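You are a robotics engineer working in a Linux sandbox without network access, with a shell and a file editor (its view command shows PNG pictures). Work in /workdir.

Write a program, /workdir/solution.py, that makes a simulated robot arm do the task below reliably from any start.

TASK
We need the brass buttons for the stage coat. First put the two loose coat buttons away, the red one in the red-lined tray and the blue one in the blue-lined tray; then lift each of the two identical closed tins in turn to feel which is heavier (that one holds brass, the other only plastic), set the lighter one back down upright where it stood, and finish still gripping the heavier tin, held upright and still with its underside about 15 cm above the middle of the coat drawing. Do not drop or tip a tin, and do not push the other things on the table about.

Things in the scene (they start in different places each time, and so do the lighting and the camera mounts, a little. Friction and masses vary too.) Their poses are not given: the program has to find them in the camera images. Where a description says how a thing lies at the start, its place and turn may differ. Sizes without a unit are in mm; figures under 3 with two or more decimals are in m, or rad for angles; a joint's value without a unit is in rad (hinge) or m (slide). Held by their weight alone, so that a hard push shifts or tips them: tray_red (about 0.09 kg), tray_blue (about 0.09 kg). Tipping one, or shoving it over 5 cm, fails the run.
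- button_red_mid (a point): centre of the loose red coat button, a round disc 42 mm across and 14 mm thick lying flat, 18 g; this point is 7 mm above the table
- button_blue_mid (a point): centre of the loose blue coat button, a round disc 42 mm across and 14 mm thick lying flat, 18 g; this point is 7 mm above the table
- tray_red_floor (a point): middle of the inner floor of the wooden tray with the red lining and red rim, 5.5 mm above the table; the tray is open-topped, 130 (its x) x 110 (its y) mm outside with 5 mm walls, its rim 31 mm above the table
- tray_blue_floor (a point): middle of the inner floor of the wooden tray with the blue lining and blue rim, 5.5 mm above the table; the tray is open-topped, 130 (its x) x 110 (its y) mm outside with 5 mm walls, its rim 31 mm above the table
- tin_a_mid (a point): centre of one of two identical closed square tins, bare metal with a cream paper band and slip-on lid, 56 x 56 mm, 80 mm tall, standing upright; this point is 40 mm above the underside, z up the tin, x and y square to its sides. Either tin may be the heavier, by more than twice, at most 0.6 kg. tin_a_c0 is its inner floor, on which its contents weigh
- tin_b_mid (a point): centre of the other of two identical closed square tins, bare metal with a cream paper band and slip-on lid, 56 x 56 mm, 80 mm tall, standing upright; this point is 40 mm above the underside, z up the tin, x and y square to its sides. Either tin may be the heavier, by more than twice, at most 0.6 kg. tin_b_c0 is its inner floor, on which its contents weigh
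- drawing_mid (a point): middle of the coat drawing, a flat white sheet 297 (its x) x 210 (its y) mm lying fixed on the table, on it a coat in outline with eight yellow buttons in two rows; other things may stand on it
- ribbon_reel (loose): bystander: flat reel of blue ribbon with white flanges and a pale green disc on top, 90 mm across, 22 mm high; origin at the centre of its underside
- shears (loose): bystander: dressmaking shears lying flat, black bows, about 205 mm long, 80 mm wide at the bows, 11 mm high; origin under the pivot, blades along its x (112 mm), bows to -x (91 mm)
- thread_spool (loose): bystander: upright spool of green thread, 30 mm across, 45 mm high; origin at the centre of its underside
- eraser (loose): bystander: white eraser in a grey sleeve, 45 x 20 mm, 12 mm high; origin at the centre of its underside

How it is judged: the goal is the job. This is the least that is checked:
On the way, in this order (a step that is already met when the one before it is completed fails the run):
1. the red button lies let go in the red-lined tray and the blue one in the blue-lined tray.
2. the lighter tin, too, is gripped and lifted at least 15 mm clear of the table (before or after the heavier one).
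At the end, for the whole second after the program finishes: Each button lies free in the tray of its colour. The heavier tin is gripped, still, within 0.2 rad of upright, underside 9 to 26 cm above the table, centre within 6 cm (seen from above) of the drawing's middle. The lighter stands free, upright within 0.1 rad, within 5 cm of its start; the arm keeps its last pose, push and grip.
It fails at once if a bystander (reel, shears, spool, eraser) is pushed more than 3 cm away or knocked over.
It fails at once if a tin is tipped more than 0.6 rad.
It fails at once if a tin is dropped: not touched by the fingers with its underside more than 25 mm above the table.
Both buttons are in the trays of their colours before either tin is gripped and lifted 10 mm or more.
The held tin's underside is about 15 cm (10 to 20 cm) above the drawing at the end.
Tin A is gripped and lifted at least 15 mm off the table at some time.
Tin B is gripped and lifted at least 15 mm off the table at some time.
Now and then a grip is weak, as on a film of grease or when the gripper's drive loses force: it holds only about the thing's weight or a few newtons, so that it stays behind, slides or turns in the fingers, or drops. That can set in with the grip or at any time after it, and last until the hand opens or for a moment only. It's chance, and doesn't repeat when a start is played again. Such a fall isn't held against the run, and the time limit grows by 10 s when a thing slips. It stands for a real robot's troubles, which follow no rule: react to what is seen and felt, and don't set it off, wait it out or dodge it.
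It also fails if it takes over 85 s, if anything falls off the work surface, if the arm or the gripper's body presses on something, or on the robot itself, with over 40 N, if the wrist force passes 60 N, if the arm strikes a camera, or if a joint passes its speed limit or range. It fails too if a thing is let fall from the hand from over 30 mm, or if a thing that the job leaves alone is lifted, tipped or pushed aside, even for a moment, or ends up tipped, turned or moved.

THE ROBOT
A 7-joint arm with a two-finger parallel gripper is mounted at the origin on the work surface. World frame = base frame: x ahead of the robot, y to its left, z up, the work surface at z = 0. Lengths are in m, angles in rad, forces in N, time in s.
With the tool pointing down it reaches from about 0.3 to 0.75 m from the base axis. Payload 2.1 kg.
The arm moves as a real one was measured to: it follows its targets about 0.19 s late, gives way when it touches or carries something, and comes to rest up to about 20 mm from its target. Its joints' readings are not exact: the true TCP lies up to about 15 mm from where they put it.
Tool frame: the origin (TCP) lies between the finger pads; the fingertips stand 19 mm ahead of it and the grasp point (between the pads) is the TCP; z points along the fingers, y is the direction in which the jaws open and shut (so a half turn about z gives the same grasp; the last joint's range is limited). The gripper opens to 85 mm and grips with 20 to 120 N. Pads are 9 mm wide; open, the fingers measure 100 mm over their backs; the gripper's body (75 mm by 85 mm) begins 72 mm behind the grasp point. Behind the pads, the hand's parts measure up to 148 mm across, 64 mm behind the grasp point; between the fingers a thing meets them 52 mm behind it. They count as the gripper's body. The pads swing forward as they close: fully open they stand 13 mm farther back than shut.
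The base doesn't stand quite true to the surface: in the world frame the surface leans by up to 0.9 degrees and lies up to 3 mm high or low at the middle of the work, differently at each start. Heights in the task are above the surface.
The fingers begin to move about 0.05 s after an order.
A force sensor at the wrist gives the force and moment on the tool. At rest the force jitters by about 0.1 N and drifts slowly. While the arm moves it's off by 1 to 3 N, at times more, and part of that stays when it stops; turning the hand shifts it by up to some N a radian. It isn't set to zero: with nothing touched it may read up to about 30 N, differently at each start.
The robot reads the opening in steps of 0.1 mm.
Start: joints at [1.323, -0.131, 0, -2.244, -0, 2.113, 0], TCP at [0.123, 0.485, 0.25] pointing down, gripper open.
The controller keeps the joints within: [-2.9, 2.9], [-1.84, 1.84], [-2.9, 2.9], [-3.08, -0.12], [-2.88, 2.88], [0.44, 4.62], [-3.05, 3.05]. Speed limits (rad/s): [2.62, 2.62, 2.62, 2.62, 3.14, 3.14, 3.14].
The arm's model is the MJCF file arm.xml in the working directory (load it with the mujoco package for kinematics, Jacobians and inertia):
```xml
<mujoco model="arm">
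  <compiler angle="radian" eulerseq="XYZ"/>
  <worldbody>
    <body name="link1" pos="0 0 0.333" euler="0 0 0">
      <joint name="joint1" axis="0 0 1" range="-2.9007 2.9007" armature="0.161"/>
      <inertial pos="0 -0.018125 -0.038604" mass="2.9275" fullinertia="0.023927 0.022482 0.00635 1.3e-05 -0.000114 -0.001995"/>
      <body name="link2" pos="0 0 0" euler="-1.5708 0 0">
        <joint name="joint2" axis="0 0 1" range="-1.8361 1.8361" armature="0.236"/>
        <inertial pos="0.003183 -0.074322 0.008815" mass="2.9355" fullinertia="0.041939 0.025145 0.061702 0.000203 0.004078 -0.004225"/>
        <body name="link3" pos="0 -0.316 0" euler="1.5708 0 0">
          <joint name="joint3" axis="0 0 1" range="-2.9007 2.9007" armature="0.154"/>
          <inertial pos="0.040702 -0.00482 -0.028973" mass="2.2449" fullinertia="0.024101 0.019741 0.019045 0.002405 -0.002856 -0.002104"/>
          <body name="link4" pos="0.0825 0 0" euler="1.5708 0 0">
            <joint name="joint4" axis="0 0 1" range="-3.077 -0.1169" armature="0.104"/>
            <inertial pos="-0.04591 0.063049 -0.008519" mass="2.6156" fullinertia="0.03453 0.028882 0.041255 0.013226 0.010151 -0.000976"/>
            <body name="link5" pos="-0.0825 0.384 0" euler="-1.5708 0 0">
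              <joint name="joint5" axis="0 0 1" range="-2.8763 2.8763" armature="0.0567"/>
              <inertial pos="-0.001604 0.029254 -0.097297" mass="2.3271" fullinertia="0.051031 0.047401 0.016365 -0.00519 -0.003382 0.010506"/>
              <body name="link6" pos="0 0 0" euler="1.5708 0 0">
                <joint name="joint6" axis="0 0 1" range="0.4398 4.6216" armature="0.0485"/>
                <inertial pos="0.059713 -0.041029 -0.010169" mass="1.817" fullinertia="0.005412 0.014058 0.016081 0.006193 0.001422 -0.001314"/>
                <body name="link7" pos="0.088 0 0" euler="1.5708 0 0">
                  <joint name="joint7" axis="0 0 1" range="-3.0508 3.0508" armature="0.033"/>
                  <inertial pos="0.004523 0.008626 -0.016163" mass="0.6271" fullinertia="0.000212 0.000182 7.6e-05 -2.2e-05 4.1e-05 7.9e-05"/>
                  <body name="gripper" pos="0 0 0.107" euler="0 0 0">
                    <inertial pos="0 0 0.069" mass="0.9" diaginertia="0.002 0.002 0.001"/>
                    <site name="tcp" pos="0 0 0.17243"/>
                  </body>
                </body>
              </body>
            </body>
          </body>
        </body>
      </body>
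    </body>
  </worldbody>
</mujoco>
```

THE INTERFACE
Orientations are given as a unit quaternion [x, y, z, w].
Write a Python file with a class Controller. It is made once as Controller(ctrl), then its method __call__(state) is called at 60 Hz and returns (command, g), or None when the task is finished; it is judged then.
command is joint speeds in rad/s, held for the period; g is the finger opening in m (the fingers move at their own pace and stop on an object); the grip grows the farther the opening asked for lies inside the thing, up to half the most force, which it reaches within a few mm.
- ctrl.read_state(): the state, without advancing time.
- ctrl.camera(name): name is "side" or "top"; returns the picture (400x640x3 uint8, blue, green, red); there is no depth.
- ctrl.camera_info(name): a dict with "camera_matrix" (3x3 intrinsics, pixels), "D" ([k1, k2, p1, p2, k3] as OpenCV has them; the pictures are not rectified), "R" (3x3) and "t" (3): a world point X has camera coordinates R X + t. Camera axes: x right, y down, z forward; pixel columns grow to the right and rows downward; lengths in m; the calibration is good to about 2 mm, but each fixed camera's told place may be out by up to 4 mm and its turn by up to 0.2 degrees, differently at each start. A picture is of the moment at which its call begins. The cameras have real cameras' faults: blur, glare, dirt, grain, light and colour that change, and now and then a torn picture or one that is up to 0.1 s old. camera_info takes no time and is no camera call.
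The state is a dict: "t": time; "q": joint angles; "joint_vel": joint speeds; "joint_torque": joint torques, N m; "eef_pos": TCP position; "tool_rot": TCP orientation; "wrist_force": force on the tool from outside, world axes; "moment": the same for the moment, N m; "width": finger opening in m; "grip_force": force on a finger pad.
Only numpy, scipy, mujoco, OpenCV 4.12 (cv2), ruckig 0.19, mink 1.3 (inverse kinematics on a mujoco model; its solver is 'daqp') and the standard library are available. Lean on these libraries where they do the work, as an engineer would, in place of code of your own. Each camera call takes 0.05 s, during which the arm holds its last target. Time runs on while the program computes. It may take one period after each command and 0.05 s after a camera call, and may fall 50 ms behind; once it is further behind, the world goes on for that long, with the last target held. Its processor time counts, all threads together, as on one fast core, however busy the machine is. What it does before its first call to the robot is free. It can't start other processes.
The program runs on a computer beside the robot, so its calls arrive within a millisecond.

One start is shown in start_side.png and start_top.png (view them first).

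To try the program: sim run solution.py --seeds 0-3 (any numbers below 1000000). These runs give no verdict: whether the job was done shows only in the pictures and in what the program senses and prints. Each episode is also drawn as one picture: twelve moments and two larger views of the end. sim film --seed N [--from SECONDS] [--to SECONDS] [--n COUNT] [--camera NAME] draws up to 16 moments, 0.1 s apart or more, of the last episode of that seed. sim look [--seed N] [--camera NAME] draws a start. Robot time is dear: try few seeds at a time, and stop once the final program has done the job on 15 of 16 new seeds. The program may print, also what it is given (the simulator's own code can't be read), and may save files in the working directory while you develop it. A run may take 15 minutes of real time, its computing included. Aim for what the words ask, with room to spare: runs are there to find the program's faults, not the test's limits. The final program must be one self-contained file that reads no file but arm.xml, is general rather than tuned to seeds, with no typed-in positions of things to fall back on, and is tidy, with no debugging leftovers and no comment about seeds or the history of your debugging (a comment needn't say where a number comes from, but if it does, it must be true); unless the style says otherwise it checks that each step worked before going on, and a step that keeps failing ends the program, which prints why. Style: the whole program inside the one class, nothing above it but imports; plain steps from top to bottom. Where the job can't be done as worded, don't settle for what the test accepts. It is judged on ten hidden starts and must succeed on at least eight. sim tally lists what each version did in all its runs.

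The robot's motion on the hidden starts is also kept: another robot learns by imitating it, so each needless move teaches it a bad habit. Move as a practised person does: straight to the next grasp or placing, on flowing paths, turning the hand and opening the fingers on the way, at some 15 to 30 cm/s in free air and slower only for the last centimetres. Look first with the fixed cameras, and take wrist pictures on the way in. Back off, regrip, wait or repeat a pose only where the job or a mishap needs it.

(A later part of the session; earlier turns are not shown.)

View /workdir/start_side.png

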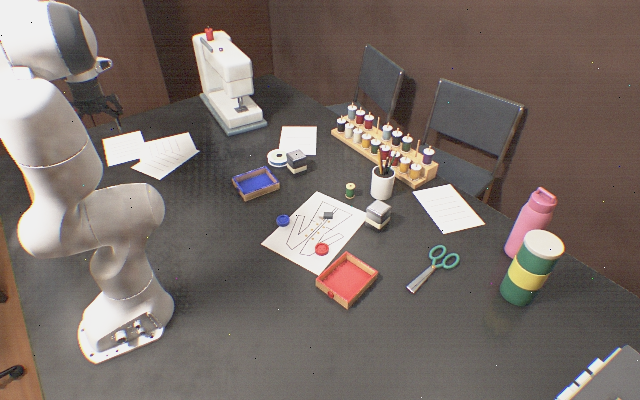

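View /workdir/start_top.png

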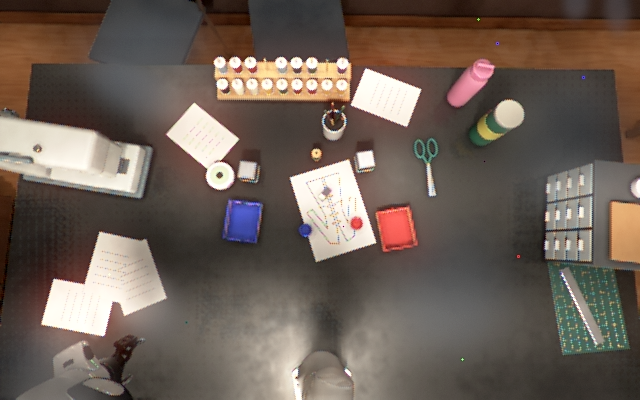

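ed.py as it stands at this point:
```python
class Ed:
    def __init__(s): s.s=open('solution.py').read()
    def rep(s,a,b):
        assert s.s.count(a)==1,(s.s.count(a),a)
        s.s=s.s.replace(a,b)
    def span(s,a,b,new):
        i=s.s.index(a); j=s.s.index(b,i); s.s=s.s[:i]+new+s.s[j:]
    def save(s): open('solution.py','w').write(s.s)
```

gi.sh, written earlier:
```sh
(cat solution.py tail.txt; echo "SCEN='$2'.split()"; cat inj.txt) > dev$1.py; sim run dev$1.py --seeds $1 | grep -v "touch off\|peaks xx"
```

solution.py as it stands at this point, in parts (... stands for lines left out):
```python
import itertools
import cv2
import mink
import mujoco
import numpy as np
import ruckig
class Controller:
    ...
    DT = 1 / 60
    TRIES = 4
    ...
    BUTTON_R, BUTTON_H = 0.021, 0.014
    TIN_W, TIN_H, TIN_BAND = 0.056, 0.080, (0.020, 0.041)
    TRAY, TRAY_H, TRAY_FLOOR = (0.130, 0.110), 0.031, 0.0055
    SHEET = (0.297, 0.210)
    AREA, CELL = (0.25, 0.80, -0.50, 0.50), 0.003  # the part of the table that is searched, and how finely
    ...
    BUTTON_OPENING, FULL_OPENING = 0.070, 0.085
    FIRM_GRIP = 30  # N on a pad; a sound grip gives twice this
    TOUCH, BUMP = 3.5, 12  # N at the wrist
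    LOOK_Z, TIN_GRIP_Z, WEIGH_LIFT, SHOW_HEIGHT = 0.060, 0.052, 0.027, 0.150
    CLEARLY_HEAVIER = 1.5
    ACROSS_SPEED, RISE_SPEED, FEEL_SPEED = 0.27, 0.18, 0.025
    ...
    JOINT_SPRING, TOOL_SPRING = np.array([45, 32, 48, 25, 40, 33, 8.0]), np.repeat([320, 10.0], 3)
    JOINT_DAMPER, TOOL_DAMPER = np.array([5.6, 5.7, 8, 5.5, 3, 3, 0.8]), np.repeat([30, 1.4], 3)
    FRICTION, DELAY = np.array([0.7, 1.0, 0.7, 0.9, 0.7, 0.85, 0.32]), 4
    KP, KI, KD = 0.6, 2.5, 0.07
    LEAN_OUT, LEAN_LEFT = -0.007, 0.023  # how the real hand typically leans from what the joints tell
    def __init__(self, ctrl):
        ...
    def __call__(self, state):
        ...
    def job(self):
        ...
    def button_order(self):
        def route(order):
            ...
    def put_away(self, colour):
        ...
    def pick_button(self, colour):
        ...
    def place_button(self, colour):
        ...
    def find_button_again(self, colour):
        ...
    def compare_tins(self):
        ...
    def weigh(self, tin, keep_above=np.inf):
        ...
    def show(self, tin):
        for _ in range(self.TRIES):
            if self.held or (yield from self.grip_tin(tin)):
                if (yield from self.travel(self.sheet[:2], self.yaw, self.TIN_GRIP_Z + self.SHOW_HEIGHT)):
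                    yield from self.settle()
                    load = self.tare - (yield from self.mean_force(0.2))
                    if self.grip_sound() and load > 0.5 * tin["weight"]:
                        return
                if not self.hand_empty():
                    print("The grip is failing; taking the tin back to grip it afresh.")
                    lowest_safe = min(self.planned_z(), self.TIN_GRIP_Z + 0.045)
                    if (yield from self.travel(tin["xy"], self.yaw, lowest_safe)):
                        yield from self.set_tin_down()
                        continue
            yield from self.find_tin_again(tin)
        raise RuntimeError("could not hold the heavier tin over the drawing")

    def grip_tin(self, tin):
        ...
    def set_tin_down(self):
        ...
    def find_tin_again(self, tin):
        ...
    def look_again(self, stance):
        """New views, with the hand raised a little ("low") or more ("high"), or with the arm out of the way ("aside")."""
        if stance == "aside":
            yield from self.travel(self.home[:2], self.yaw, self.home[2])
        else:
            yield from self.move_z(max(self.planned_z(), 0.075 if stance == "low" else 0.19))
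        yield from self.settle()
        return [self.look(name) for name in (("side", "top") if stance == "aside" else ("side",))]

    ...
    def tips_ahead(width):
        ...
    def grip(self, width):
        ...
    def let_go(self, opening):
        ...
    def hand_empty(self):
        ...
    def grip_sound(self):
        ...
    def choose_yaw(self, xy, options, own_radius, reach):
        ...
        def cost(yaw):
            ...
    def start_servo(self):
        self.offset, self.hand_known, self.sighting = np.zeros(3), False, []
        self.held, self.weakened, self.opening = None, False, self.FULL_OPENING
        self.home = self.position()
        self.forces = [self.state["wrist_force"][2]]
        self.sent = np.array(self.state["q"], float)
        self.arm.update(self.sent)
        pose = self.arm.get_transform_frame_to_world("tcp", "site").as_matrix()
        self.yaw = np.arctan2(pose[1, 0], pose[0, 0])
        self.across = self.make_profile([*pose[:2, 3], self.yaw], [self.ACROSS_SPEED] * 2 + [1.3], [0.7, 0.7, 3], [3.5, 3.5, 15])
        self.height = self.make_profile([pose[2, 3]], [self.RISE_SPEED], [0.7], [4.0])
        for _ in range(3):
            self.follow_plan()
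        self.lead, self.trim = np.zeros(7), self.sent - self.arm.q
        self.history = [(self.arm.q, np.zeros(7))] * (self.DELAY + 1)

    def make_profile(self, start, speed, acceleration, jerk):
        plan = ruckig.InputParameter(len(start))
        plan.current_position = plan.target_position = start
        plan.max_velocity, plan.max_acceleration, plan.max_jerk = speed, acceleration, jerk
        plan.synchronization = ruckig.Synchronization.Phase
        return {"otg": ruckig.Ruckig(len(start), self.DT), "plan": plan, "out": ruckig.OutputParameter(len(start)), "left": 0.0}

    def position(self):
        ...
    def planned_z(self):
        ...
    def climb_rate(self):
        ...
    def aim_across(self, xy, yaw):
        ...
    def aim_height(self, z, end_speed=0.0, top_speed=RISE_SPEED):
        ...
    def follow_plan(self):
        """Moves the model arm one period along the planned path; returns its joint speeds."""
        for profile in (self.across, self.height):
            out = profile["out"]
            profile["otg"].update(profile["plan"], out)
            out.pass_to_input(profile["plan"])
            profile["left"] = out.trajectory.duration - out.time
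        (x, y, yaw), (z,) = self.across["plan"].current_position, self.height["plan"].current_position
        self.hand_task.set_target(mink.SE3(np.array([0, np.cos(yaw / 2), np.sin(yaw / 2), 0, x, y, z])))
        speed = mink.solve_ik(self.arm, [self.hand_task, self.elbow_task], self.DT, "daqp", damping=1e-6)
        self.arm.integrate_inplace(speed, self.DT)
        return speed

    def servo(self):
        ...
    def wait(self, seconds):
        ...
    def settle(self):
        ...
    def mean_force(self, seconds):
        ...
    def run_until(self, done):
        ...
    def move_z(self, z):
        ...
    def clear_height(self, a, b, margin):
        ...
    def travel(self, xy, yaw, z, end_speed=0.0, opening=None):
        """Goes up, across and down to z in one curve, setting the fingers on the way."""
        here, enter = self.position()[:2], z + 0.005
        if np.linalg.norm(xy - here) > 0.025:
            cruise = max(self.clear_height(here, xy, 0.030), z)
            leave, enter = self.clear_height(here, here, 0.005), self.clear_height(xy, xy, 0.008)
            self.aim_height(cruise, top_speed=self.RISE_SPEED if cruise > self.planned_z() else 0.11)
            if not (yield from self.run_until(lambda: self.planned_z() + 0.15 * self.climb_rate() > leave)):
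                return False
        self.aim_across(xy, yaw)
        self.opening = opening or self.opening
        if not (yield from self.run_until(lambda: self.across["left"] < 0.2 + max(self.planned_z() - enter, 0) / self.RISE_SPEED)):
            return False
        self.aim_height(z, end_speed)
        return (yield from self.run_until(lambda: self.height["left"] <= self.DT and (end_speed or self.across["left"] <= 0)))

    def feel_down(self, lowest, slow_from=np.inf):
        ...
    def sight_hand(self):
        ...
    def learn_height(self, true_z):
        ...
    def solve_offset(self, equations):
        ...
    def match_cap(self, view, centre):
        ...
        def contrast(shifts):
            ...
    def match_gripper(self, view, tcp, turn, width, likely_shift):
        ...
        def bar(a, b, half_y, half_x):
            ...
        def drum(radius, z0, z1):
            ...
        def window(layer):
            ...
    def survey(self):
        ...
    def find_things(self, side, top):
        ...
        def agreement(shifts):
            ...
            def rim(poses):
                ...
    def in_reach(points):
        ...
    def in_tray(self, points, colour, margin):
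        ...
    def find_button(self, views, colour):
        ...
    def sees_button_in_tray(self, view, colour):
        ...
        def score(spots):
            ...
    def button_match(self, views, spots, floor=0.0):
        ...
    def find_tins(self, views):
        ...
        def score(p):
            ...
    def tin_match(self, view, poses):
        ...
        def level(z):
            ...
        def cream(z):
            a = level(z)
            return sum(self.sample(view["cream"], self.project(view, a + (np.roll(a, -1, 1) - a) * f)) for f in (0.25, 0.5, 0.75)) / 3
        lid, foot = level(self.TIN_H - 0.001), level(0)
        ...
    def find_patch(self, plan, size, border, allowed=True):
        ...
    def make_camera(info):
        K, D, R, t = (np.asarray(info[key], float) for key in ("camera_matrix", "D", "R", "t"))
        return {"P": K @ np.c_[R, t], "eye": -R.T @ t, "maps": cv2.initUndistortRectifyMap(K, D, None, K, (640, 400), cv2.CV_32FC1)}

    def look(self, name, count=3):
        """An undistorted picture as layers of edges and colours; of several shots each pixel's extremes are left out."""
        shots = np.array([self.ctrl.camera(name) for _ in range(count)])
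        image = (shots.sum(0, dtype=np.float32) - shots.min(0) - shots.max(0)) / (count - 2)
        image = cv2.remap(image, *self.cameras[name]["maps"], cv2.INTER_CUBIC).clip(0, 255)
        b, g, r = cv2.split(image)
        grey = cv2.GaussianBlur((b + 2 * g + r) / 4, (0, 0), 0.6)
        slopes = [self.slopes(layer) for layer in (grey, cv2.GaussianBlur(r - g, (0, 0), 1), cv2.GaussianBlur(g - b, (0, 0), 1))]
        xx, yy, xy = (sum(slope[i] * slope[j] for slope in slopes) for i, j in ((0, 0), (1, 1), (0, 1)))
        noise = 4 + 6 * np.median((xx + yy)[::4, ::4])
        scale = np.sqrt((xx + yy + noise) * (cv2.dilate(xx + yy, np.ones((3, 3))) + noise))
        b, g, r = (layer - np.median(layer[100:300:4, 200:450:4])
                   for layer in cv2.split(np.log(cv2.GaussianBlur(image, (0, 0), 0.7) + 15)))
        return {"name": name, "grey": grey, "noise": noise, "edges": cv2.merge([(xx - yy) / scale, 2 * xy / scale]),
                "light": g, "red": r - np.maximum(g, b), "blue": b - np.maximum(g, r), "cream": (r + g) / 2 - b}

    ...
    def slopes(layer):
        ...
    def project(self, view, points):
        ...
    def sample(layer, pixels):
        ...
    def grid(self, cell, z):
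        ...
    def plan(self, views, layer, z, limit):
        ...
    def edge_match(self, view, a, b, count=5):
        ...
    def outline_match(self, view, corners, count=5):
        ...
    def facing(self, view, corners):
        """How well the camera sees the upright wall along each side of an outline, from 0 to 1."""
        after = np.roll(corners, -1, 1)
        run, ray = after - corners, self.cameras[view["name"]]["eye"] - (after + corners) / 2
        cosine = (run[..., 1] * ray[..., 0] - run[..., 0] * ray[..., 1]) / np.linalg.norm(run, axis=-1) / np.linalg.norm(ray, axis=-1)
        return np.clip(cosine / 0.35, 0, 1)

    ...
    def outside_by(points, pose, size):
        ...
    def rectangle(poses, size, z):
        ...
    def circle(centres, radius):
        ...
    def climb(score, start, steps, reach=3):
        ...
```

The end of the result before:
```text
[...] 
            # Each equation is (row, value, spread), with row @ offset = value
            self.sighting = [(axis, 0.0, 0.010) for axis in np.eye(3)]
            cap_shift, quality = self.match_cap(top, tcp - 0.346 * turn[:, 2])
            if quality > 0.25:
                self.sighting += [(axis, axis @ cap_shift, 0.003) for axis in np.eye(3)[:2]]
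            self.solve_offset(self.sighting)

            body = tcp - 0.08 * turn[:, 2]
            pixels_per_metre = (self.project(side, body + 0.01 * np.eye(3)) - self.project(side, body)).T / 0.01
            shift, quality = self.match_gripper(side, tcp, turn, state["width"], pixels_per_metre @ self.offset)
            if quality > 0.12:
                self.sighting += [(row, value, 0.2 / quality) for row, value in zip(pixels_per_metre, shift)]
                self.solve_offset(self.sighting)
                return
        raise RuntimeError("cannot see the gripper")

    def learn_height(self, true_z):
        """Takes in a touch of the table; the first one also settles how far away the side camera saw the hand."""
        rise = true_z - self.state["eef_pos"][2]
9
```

```bash
cd /workdir; python - <<'E'
from ed import Ed
e=Ed()
e.rep('''                    lowest_safe = min(self.planned_z(), self.TIN_GRIP_Z + 0.045)
                    if (yield from self.travel(tin["xy"], self.yaw, lowest_safe)):
''','''                    safe_z = self.TIN_GRIP_Z + 0.045  # below this a tin that has slid down may meet the table
                    if self.planned_z() < safe_z or (yield from self.travel(tin["xy"], self.yaw, safe_z)):
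''')
e.rep('''        """New views, with the hand raised a little ("low") or more ("high"), or with the arm out of the way ("aside")."""''','''        """New views, with the hand raised a little ("low"), more ("high") or out of the way ("aside")."""''')
e.rep('''self.make_profile([*pose[:2, 3], self.yaw], [self.ACROSS_SPEED] * 2 + [1.3], [0.7, 0.7, 3], [3.5, 3.5, 15])''','''self.make_profile([*pose[:2, 3], self.yaw], [self.ACROSS_SPEED] * 2 + [1.3],
                                        [0.7, 0.7, 3], [3.5, 3.5, 15])''')
e.rep('''        return {"otg": ruckig.Ruckig(len(start), self.DT), "plan": plan, "out": ruckig.OutputParameter(len(start)), "left": 0.0}''','''        return {"generator": ruckig.Ruckig(len(start), self.DT), "plan": plan,
                "out": ruckig.OutputParameter(len(start)), "left": 0.0}  # "left" is the time still to go''')
e.rep('profile["otg"]','profile["generator"]')
e.rep('''        if not (yield from self.run_until(lambda: self.across["left"] < 0.2 + max(self.planned_z() - enter, 0) / self.RISE_SPEED)):
            return False
        self.aim_height(z, end_speed)
        return (yield from self.run_until(lambda: self.height["left"] <= self.DT and (end_speed or self.across["left"] <= 0)))
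''','''
        def time_to_sink():
            return self.across["left"] < 0.2 + max(self.planned_z() - enter, 0) / self.RISE_SPEED

        def arrived():
            return self.height["left"] <= self.DT and (end_speed > 0 or self.across["left"] <= 0)
        if not (yield from self.run_until(time_to_sink)):
            return False
        self.aim_height(z, end_speed)
        return (yield from self.run_until(arrived))
''')
e.rep('''"""Goes up, across and down to z in one curve, setting the fingers on the way."""''','''"""Goes up, across and down to z in one curve, setting the fingers on the way; False if cut short."""''')
e.rep('''        self.held, self.weakened, self.opening = None, False, self.FULL_OPENING
''','''        self.held, self.weakened = None, False  # the width of the thing held, and whether the grip has faltered
        self.opening = self.FULL_OPENING
''')
e.rep('''            return sum(self.sample(view["cream"], self.project(view, a + (np.roll(a, -1, 1) - a) * f)) for f in (0.25, 0.5, 0.75)) / 3
''','''            along = np.array([a + (np.roll(a, -1, 1) - a) * part for part in (0.25, 0.5, 0.75)])
            return self.sample(view["cream"], self.project(view, along)).mean(0)
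''')
e.rep('''        return {"P": K @ np.c_[R, t], "eye": -R.T @ t, "maps": cv2''','''        return {"P": K @ np.c_[R, t], "eye": -R.T @ t,
                "maps": cv2''')
e.rep('''        slopes = [self.slopes(layer) for layer in (grey, cv2.GaussianBlur(r - g, (0, 0), 1), cv2.GaussianBlur(g - b, (0, 0), 1))]''','''        slopes = [self.slopes(grey)] + [self.slopes(cv2.GaussianBlur(tint, (0, 0), 1)) for tint in (r - g, g - b)]''')
e.rep('''        cosine = (run[..., 1] * ray[..., 0] - run[..., 0] * ray[..., 1]) / np.linalg.norm(run, axis=-1) / np.linalg.norm(ray, axis=-1)
''','''        cosine = run[..., 1] * ray[..., 0] - run[..., 0] * ray[..., 1]
        cosine /= np.linalg.norm(run, axis=-1) * np.linalg.norm(ray, axis=-1)
''')
e.save()
s=open('inj.txt').read().replace("            if hit:","            if k=='early': hit='show' in step and .06<p[2]<.09 and s.climb_rate()>.05\n            if hit:").replace("s.until=st['t']+.45","s.until=st['t']+(.16 if k=='early' else .45)"); open('inj.txt','w').write(s)
E
sed -n '478,800p' solution.py; sh gi.sh 3 early | tail -14
```

```text
        """Takes in a touch of the table; the first one also settles how far away the side camera saw the hand."""
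        rise = true_z - self.state["eef_pos"][2]
        if not self.hand_known:
            self.solve_offset(self.sighting + [(np.array([0, 0, 1]), rise, 0.001)])
        self.offset[2], self.hand_known = rise, True

    def solve_offset(self, equations):
        rows, values, spreads = map(np.array, zip(*equations))
        self.offset = np.linalg.lstsq(rows / spreads[:, None], values / spreads, rcond=None)[0]

    def match_cap(self, view, centre):
        """How far the dark round cap on the white wrist lies from `centre`, and how well it fits."""
        def contrast(shifts):
            inner, outer = (self.sample(view["light"], self.project(view, self.circle(centre + shifts, radius)))
                            for radius in (0.0295, 0.0355))
            return np.tanh((outer - inner) / 0.4).mean(1)
        return self.climb(contrast, (0, 0, 0), (0.003, 0.003, 0), 8)

    def match_gripper(self, view, tcp, turn, width, likely_shift):
        """The shift in pixels between the gripper as seen and as drawn from the joints, and how well it fits."""
        def bar(a, b, half_y, half_x):
            return [(sx * half_x, y + sy * half_y, z) for y, z in (a, b) for sx in (-1, 1) for sy in (-1, 1)]

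        def drum(radius, z0, z1):
            return self.circle(np.array([[0, 0, z0], [0, 0, z1]]), radius).reshape(-1, 3)

        # The hand as convex blocks in the tool frame, in mm
        y, tip = 500 * width, 1000 * self.tips_ahead(width)
        finger = [bar((60, tip - 113), (y + 24, tip - 63), 6, 9), bar((9, -99), (y - 1, tip - 72), 4, 17),
                  bar((y + 14, tip - 67), (y + 14, tip - 62), 14, 12), bar((y + 4.5, tip - 68), (y + 4.5, tip - 19), 3.5, 4),
                  bar((y + 2, tip - 28), (y + 2, tip), 2, 4.5)]
        black = [drum(37.5, -174, -128), bar((0, -132), (0, -73), 35, 10), *finger, *(np.array(f) * [1, -1, 1] for f in finger)]
        white_wrist = drum(40, -230, -177)

        half, reach = 48, 10
        middle = np.round(self.project(view, tcp - 0.07 * turn[:, 2])).astype(int)
        drawing = np.full((8 * half, 8 * half), 255, np.uint8)
        for block, shade in [(b, 0) for b in black] + [(white_wrist, 255)]:
            pixels = (self.project(view, tcp + np.array(block) @ turn.T / 1000) - middle + half + 0.5) * 4 - 0.5
            cv2.fillConvexPoly(drawing, cv2.convexHull(np.round(pixels).astype(np.int32)), shade)
        drawing = cv2.resize(drawing, None, fx=0.25, fy=0.25, interpolation=cv2.INTER_AREA).astype(np.float32) / 255
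        gx, gy = self.slopes(cv2.GaussianBlur(drawing, (0, 0), 0.5))
        strength = np.hypot(gx, gy) + 1e-6

        # Any edge along the outline counts, and a little more if it is darker on the inside
        def window(layer):
            pad = half + reach
            padded = cv2.copyMakeBorder(layer, pad, pad, pad, pad, cv2.BORDER_REPLICATE)
            return padded[middle[1]:middle[1] + 2 * pad, middle[0]:middle[0] + 2 * pad]
        seen = cv2.merge(self.slopes(window(view["grey"])))
        seen /= np.sqrt(cv2.dilate((seen ** 2).sum(2), np.ones((3, 3))) + view["noise"])[..., None]
        edges = cv2.merge([(gx * gx - gy * gy) / strength, 2 * gx * gy / strength])
        fit = cv2.matchTemplate(window(view["edges"]), edges, cv2.TM_CCORR)
        fit += 0.3 * cv2.matchTemplate(seen, cv2.merge([gx, gy]), cv2.TM_CCORR)
        fit = cv2.resize(fit / strength.sum(), None, fx=5, fy=5, interpolation=cv2.INTER_CUBIC)
        shifts = (np.dstack(np.indices(fit.shape)[::-1]) - 2) / 5 - reach
        best = (fit * np.exp(-((shifts - likely_shift) ** 2).sum(2) / 40)).argmax()
        return shifts.reshape(-1, 2)[best], fit.flat[best]

    # ------------------------------------------------------------------ finding the things

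    def survey(self):
        for _ in range(self.TRIES):
            self.first_side_view = self.look("side", 4)
            missing = self.find_things(self.first_side_view, self.look("top", 4))
            if not missing:
                return
        raise RuntimeError(f"cannot find {missing}")

    def find_things(self, side, top):
        """Fills in the places of all things; returns the name of one that was not found, if any."""
        views = side, top
        sheet, _ = self.find_patch(self.plan(views, "light", 0, 1.0), self.SHEET, 0.02)
        self.sheet, quality = self.climb(lambda p: self.outline_match(side, self.rectangle(p, self.SHEET, 0), 20).mean(1),
                                         sheet, (0.003, 0.003, 0.02), 5)
        if quality < 0.25:
            return "the drawing"

        # Shift the top camera so that it sees the drawing where the side camera does
        def agreement(shifts):
            fit = self.outline_match(top, self.rectangle(self.sheet + shifts, self.SHEET, 0), 20).mean(1)
            return fit - 0.05 * (shifts ** 2).sum(1) / 0.01 ** 2
        shift, _ = self.climb(agreement, (0, 0, 0), (0.002, 0.002, 0), 8)
        self.cameras["top"]["P"][:, 3] += self.cameras["top"]["P"][:, :3] @ shift

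        self.trays, self.buttons = {}, {}
        for colour in ("red", "blue"):
            tray, contrast = self.find_patch(self.plan(views, colour, 0.02, 0.5), self.TRAY, 0.02)
            if contrast < 0.08:
                return f"the {colour} tray"

            def rim(poses):
                corners = self.rectangle(poses, np.subtract(self.TRAY, 0.002), self.TRAY_H)
                return sum(self.outline_match(view, corners, 10).mean(1) for view in views)
            fits = [self.climb(rim, tray + [0, 0, turn], (0.004, 0.004, 0.05), 4) for turn in (0, np.pi / 2)]
            self.trays[colour] = max(fits, key=lambda fit: fit[1])[0]
        cells = self.grid(self.CELL, 0)
        for colour in ("red", "blue"):
            self.buttons[colour] = self.find_button(views, colour)
            if self.buttons[colour] is None:
                return f"the {colour} button"

        self.tins = self.find_tins(views)
        if len(self.tins) < 2:
            return "both tins"

        # Other things show as dark blots on the drawing and as light ones on the table
        light = np.clip(128 + 60 * self.plan([top], "light", 0, 2.0), 0, 255).astype(np.uint8)
        blots = (cv2.medianBlur(light, 3).astype(float) - cv2.medianBlur(light, 31)) / 60
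        off_sheet = self.outside_by(cells, self.sheet, self.SHEET)
        blots *= np.sign(off_sheet) * (abs(off_sheet) > 0.008)
        self.clutter = cv2.morphologyEx((blots > 0.2).astype(np.uint8), cv2.MORPH_OPEN, np.ones((3, 3))) > 0
        self.clutter |= self.in_tray(cells, "red", 0.003) | self.in_tray(cells, "blue", 0.003)
        return None

    @staticmethod
    def in_reach(points):
        return abs(np.linalg.norm(points[..., :2], axis=-1) - 0.53) < 0.24

    def in_tray(self, points, colour, margin):
        return self.outside_by(points, self.trays[colour], self.TRAY) < margin

    def find_button(self, views, colour):
        """The place of the round patch of this colour outside the trays, or None."""
        cells, plan = self.grid(self.CELL, 0), self.plan(views, colour, 0.01, 0.5)
        allowed = self.in_reach(cells) & ~self.in_tray(cells, "red", 0.012) & ~self.in_tray(cells, "blue", 0.012)
        fits = []
        for _ in range(4):
            spot, contrast = self.find_patch(plan, (self.BUTTON_R,), 0.012, allowed)
            allowed &= self.outside_by(cells, spot, (self.BUTTON_R,)) > 0
            spot, roundness = self.climb(lambda p: self.button_match(views, p), spot, (0.002, 0.002, 0), 4)
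            fits.append((min(contrast, 0.25) / 0.25 * roundness, spot[:2]))
        quality, xy = max(fits, key=lambda fit: fit[0])
        return xy if quality > 0.2 else None

    def sees_button_in_tray(self, view, colour):
        """True if the side view shows a round outline in the tray that was not there at the start."""
        def score(spots):
            now, before = (self.button_match([v], spots, self.TRAY_FLOOR) for v in (view, self.first_side_view))
            return (now - before.clip(0)) * self.in_tray(spots, colour, -self.BUTTON_R)
        return self.climb(score, self.trays[colour], (0.002, 0.002, 0), 22)[1] > 0.08

    def button_match(self, views, spots, floor=0.0):
        """How well a button's outline fits; the worst stretches count most, so that straight edges do not pass."""
        fit = 0
        for view in views:
            top = self.circle(np.c_[spots[:, :2], np.full(len(spots), floor + self.BUTTON_H)], self.BUTTON_R)
            near = self.facing(view, top)
            foot = top - [0, 0, 0.9 * self.BUTTON_H]
            fit += self.outline_match(view, top, 1) * (1 - near) + self.outline_match(view, foot, 1) * near
        stretches = np.sort(fit.reshape(len(spots), 8, -1).mean(2), axis=1) / len(views)
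        return np.average(stretches, axis=1, weights=np.arange(8, 0, -1) ** 2)

    def find_tins(self, views):
        spots = self.grid(0.006, 0).reshape(-1, 3)
        spots = spots[self.in_reach(spots) & ~self.in_tray(spots, "red", 0.02) & ~self.in_tray(spots, "blue", 0.02)]
        poses = np.vstack([np.c_[spots + [0, 0, yaw], spots[:, 2]] for yaw in np.arange(7) * np.pi / 14])
        lids = self.rectangle(poses, self.TIN_W, self.TIN_H)
        poses = poses[np.argsort(-sum(self.outline_match(view, lids, 3).sum(1) for view in views))[:3000]]

        def score(p):
            return np.average([self.tin_match(view, p) for view in views], axis=0, weights=(0.7, 0.3)[:len(views)])
        values, fits = score(poses), []
        for _ in range(6):
            best = poses[values.argmax()]
            fits.append(self.climb(score, best, (0.002, 0.002, 0.07, 0)))
            values[np.linalg.norm(poses[:, :2] - best[:2], axis=1) < 0.02] = -np.inf
        tins = []
        for pose, quality in sorted(fits, key=lambda fit: -fit[1]):
            if quality > 0.3 and all(np.linalg.norm(pose[:2] - tin["xy"]) > self.TIN_W for tin in tins):
                tins.append({"xy": pose[:2], "yaw": pose[2], "quality": quality})
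        return tins[:2]

    def tin_match(self, view, poses):
        """How well lid, walls and cream band fit the picture, for poses (x, y, yaw, height of the underside)."""
        def level(z):
            return self.rectangle(poses, self.TIN_W, poses[:, 3:] + z)

        def cream(z):
            a = level(z)
            along = np.array([a + (np.roll(a, -1, 1) - a) * part for part in (0.25, 0.5, 0.75)])
            return self.sample(view["cream"], self.project(view, along)).mean(0)
        lid, foot = level(self.TIN_H - 0.001), level(0)
        lid_fit = self.outline_match(view, lid).sum(1)
        if view["name"] == "top":
            return lid_fit / 4
        shown = self.facing(view, foot)
        posts = self.edge_match(view, foot, lid) * np.maximum(shown, np.roll(shown, 1, 1))
        walls = 0.4 * self.outline_match(view, foot) + sum(self.outline_match(view, level(z)) for z in self.TIN_BAND)
        walls += 1.5 * np.tanh((cream(np.mean(self.TIN_BAND)) - np.maximum(cream(0.055), cream(0.008))) / 0.1)
        return (lid_fit + 0.5 * posts.sum(1) + 1.5 * (walls * shown).sum(1) / shown.sum(1)) / 11

    def find_patch(self, plan, size, border, allowed=True):
        """The pose of the rectangle (length, width) or disc (radius,) that stands out most in a plan."""
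        half = int((np.linalg.norm(size) / len(size) + 1.5 * border) / self.CELL)
        cells = np.dstack(np.mgrid[-half:half + 1, -half:half + 1] * self.CELL)
        fits = []
        for yaw in np.radians(np.arange(-90, 90, 7.5)) if len(size) == 2 else [0.0]:
            beyond = self.outside_by(cells, (0, 0, yaw), size)
            inside, around = (beyond <= 0) & (beyond > -3 * border), (beyond > 0) & (beyond < border)
            contrast = cv2.filter2D(plan, -1, inside / inside.sum() - around / around.sum()) * allowed
            i, j = np.unravel_index(contrast.argmax(), contrast.shape)
            fits.append((np.array([self.AREA[0] + i * self.CELL, self.AREA[2] + j * self.CELL, yaw]), contrast[i, j]))
        return max(fits, key=lambda fit: fit[1])

    # ------------------------------------------------------------------ pictures and geometry

    @staticmethod
    def make_camera(info):
        K, D, R, t = (np.asarray(info[key], float) for key in ("camera_matrix", "D", "R", "t"))
        return {"P": K @ np.c_[R, t], "eye": -R.T @ t,
                "maps": cv2.initUndistortRectifyMap(K, D, None, K, (640, 400), cv2.CV_32FC1)}

    def look(self, name, count=3):
        """An undistorted picture as layers of edges and colours; of several shots each pixel's extremes are left out."""
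        shots = np.array([self.ctrl.camera(name) for _ in range(count)])
        image = (shots.sum(0, dtype=np.float32) - shots.min(0) - shots.max(0)) / (count - 2)
        image = cv2.remap(image, *self.cameras[name]["maps"], cv2.INTER_CUBIC).clip(0, 255)
        b, g, r = cv2.split(image)
        grey = cv2.GaussianBlur((b + 2 * g + r) / 4, (0, 0), 0.6)
        slopes = [self.slopes(grey)] + [self.slopes(cv2.GaussianBlur(tint, (0, 0), 1)) for tint in (r - g, g - b)]
        xx, yy, xy = (sum(slope[i] * slope[j] for slope in slopes) for i, j in ((0, 0), (1, 1), (0, 1)))
        noise = 4 + 6 * np.median((xx + yy)[::4, ::4])
        scale = np.sqrt((xx + yy + noise) * (cv2.dilate(xx + yy, np.ones((3, 3))) + noise))
        b, g, r = (layer - np.median(layer[100:300:4, 200:450:4])
                   for layer in cv2.split(np.log(cv2.GaussianBlur(image, (0, 0), 0.7) + 15)))
        return {"name": name, "grey": grey, "noise": noise, "edges": cv2.merge([(xx - yy) / scale, 2 * xy / scale]),
                "light": g, "red": r - np.maximum(g, b), "blue": b - np.maximum(g, r), "cream": (r + g) / 2 - b}

    @staticmethod
    def slopes(layer):
        return [cv2.Scharr(layer, -1, dx, 1 - dx, scale=1 / 32) for dx in (1, 0)]

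    def project(self, view, points):
        pixels = cv2.perspectiveTransform(points.astype(np.float32).reshape(1, -1, 3), self.cameras[view["name"]]["P"])
        return pixels.reshape(*points.shape[:-1], 2)

    @staticmethod
    def sample(layer, pixels):
        flat = pixels.astype(np.float32).reshape(-1, 2)
        rows = np.pad(flat, ((0, -len(flat) % 512), (0, 0))).reshape(-1, 512, 2)
        values = cv2.remap(layer, rows, None, cv2.INTER_LINEAR, borderMode=cv2.BORDER_REPLICATE)
        return values.reshape(-1, *layer.shape[2:])[:len(flat)].reshape(pixels.shape[:-1] + layer.shape[2:])

    def grid(self, cell, z):
        x, y = np.mgrid[self.AREA[0]:self.AREA[1]:cell, self.AREA[2]:self.AREA[3]:cell]
        return np.dstack([x, y, np.full_like(x, z)])

    def plan(self, views, layer, z, limit):
        """A layer of the pictures laid out on the level z, as if seen from straight above."""
        cells = self.grid(self.CELL, z)
        return sum(self.sample(view[layer], self.project(view, cells)).clip(-limit, limit) for view in views) / len(views)

    def edge_match(self, view, a, b, count=5):
        """How clearly the picture has an edge along each line from a to b, from -1 to 1."""
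        start = self.project(view, a)
        run = self.project(view, b) - start
        edge = sum(self.sample(view["edges"], start + run * ((i + 1) / (count + 1))) for i in range(count)) / count
        dx, dy = run[..., 0], run[..., 1]
        return (edge[..., 0] * (dy * dy - dx * dx) - edge[..., 1] * 2 * dx * dy) / (dx * dx + dy * dy + 1e-6)

    def outline_match(self, view, corners, count=5):
        return self.edge_match(view, corners, np.roll(corners, -1, 1), count)

    def facing(self, view, corners):
        """How well the camera sees the upright wall along each side of an outline, from 0 to 1."""
        after = np.roll(corners, -1, 1)
        run, ray = after - corners, self.cameras[view["name"]]["eye"] - (after + corners) / 2
        cosine = run[..., 1] * ray[..., 0] - run[..., 0] * ray[..., 1]
        cosine /= np.linalg.norm(run, axis=-1) * np.linalg.norm(ray, axis=-1)
        return np.clip(cosine / 0.35, 0, 1)

    @staticmethod
    def outside_by(points, pose, size):
        """How far points lie outside a rectangle (length, width) or a disc (radius,); negative inside."""
        x, y, cos, sin = points[..., 0] - pose[0], points[..., 1] - pose[1], np.cos(pose[2]), np.sin(pose[2])
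        if len(size) == 1:
            return np.hypot(x, y) - size[0]
        return np.maximum(abs(x * cos + y * sin) - size[0] / 2, abs(y * cos - x * sin) - size[1] / 2)

    @staticmethod
    def rectangle(poses, size, z):
        u, v = np.array([[1, -1, -1, 1], [1, 1, -1, -1]]) * np.reshape(size, (-1, 1)) / 2
        x, y, cos, sin = poses[:, :1], poses[:, 1:2], np.cos(poses[:, 2:3]), np.sin(poses[:, 2:3])
        return np.stack([x + cos * u - sin * v, y + sin * u + cos * v, np.broadcast_to(z, (len(poses), 4))], -1)

    @staticmethod
    def circle(centres, radius):
        angles = np.linspace(0, 2 * np.pi, 24, endpoint=False)
        return centres[:, None] + radius * np.c_[np.cos(angles), np.sin(angles), 0 * angles]

    @staticmethod
    def climb(score, start, steps, reach=3):
        """Maximises a score on ever finer grids around the start."""
        best, steps = np.array(start, float), np.array(steps)
        for _ in range(3):
            spans = [np.arange(-reach, reach + 1) * step if step else [0.0] for step in steps]
            trials = best + np.stack(np.meshgrid(*spans), -1).reshape(-1, len(best))
            values = score(trials)
            best, steps, reach = trials[values.argmax()], steps / 2.5, 2
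        return best, values.max()
    30.24 close True w 54.8 gf 66 yaw -0.38 err [-0.4 -0.5  0.1] [0.  0.2 0.7] dF [-1.1 -0.4  0.8]
    30.62 INJECT early [618.6 171.   61.5]
    30.69 WEAK [618.6 171.   72.2]
    The grip is failing; taking the tin back to grip it afresh.
    The tin is not in the fingers; looking for it.
    33.94 close True w 54.8 gf 66 yaw -0.51 err [-0.4  0.2 -0.4] [1.6 0.6 1.5] dF [ 0.4  0.1 -1.1]
    34.09 WEAK [611.9 176.5  53.5]
    The grip is failing; taking the tin back to grip it afresh.
    35.66 feel True 1.55s z 56.3 w 54.7 gf 72
    36.96 close True w 54.8 gf 67 yaw -0.51 err [-0.1 -0.3 -0.4] [ 0.1 -0.1  0.4] dF [-0.7 -1.1  3.8]
    Done: holding the tin of 5.4 N; the other weighs 2.2 N.
    38.96 end [505.8  22.3 200.4] sheet [510.5  21.5] F 5.3
seed 3 drawn, picture: /workdir/pics/film_61_3.png
1 run
```

```bash
cd /workdir; python - <<'E'
from ed import Ed
e=Ed()
e.rep('''        cells = self.grid(self.CELL, 0)
        for colour in ("red", "blue"):
            self.buttons[colour] = self.find_button(views, colour)
            if self.buttons[colour] is None:
                return f"the {colour} button"
''','''        for colour in ("red", "blue"):
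            for chosen in (views, [side], [top]):  # glare may blind one camera
                self.buttons[colour] = self.find_button(chosen, colour)
                if self.buttons[colour] is not None:
                    break
            else:
                return f"the {colour} button"
''')
e.rep('''        light = np.clip(128''','''        cells = self.grid(self.CELL, 0)
        light = np.clip(128''')
e.rep('''        if quality < 0.25:
            return "the drawing"''','''        if quality < 0.15:
            return "the drawing"''')
e.rep('''*finger, *(np.array(f) * [1, -1, 1] for f in finger)]''','''*finger]
        black += [np.array(block) * [1, -1, 1] for block in finger]''')
e.save()
E
sim run solution.py --seeds 200-207
```

```text
seed 200: ran (30.91 s, 0.33 s of it while the program computed)
  peaks (forces smoothed over 0.04 s; joint_speed as a share of its limit): {'wrist_N': 14.01, 'joint_speed': 0.32}
  printed:
    Done: holding the tin of 5.8 N; the other weighs 2.3 N.
seed 201: ran (35.27 s, 0.32 s of it while the program computed)
  peaks (forces smoothed over 0.04 s; joint_speed as a share of its limit): {'wrist_N': 13.62, 'joint_speed': 0.32}
  printed:
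    The tin slipped; gripping it afresh.
    Done: holding the tin of 4.9 N; the other weighs 1.8 N.
seed 202: ran (33.72 s, 0.45 s of it while the program computed)
  peaks (forces smoothed over 0.04 s; joint_speed as a share of its limit): {'wrist_N': 13.35, 'joint_speed': 0.48}
  printed:
    The grip is failing; taking the tin back to grip it afresh.
    Done: holding the tin of 4.9 N; the other weighs 1.9 N.
seed 203: ran (31.86 s, 0.49 s of it while the program computed)
  peaks (forces smoothed over 0.04 s; joint_speed as a share of its limit): {'wrist_N': 10.99, 'joint_speed': 0.34}
  printed:
    Done: holding the tin of 5.0 N; the other weighs 2.1 N.
seed 204: ran (34.5 s, 0.32 s of it while the program computed)
  peaks (forces smoothed over 0.04 s; joint_speed as a share of its limit): {'wrist_N': 13.62, 'joint_speed': 0.3}
  printed:
    The grip is failing; taking the tin back to grip it afresh.
    Done: holding the tin of 5.3 N; the other weighs 2.1 N.
seed 205: ran (32.32 s, 0.49 s of it while the program computed)
  peaks (forces smoothed over 0.04 s; joint_speed as a share of its limit): {'wrist_N': 13.56, 'joint_speed': 0.27}
  printed:
    The blue button is not in the fingers; looking for it.
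    Done: holding the tin of 5.4 N; the other weighs 2.3 N.
seed 206: ran (37.32 s, 0.37 s of it while the program computed)
  peaks (forces smoothed over 0.04 s; joint_speed as a share of its limit): {'wrist_N': 13.38, 'joint_speed': 0.34}
  printed:
    The grip is failing; taking the tin back to grip it afresh.
    Done: holding the tin of 5.2 N; the other weighs 1.7 N.
seed 207: ran (28.43 s, 0.28 s of it while the program computed)
  peaks (forces smoothed over 0.04 s; joint_speed as a share of its limit): {'wrist_N': 11.87, 'joint_speed': 0.36}
  printed:
    Done: holding the tin of 5.6 N; the other weighs 1.9 N.
seed 200 drawn, picture: /workdir/pics/film_69_200.png
seed 201 drawn, picture: /workdir/pics/film_69_201.png
seed 202 drawn, picture: /workdir/pics/film_69_202.png
seed 203 drawn, picture: /workdir/pics/film_69_203.png
seed 204 drawn, picture: /workdir/pics/film_69_204.png
seed 205 drawn, picture: /workdir/pics/film_69_205.png
seed 206 drawn, picture: /workdir/pics/film_69_206.png
seed 207 drawn, picture: /workdir/pics/film_69_207.png
8 run
```

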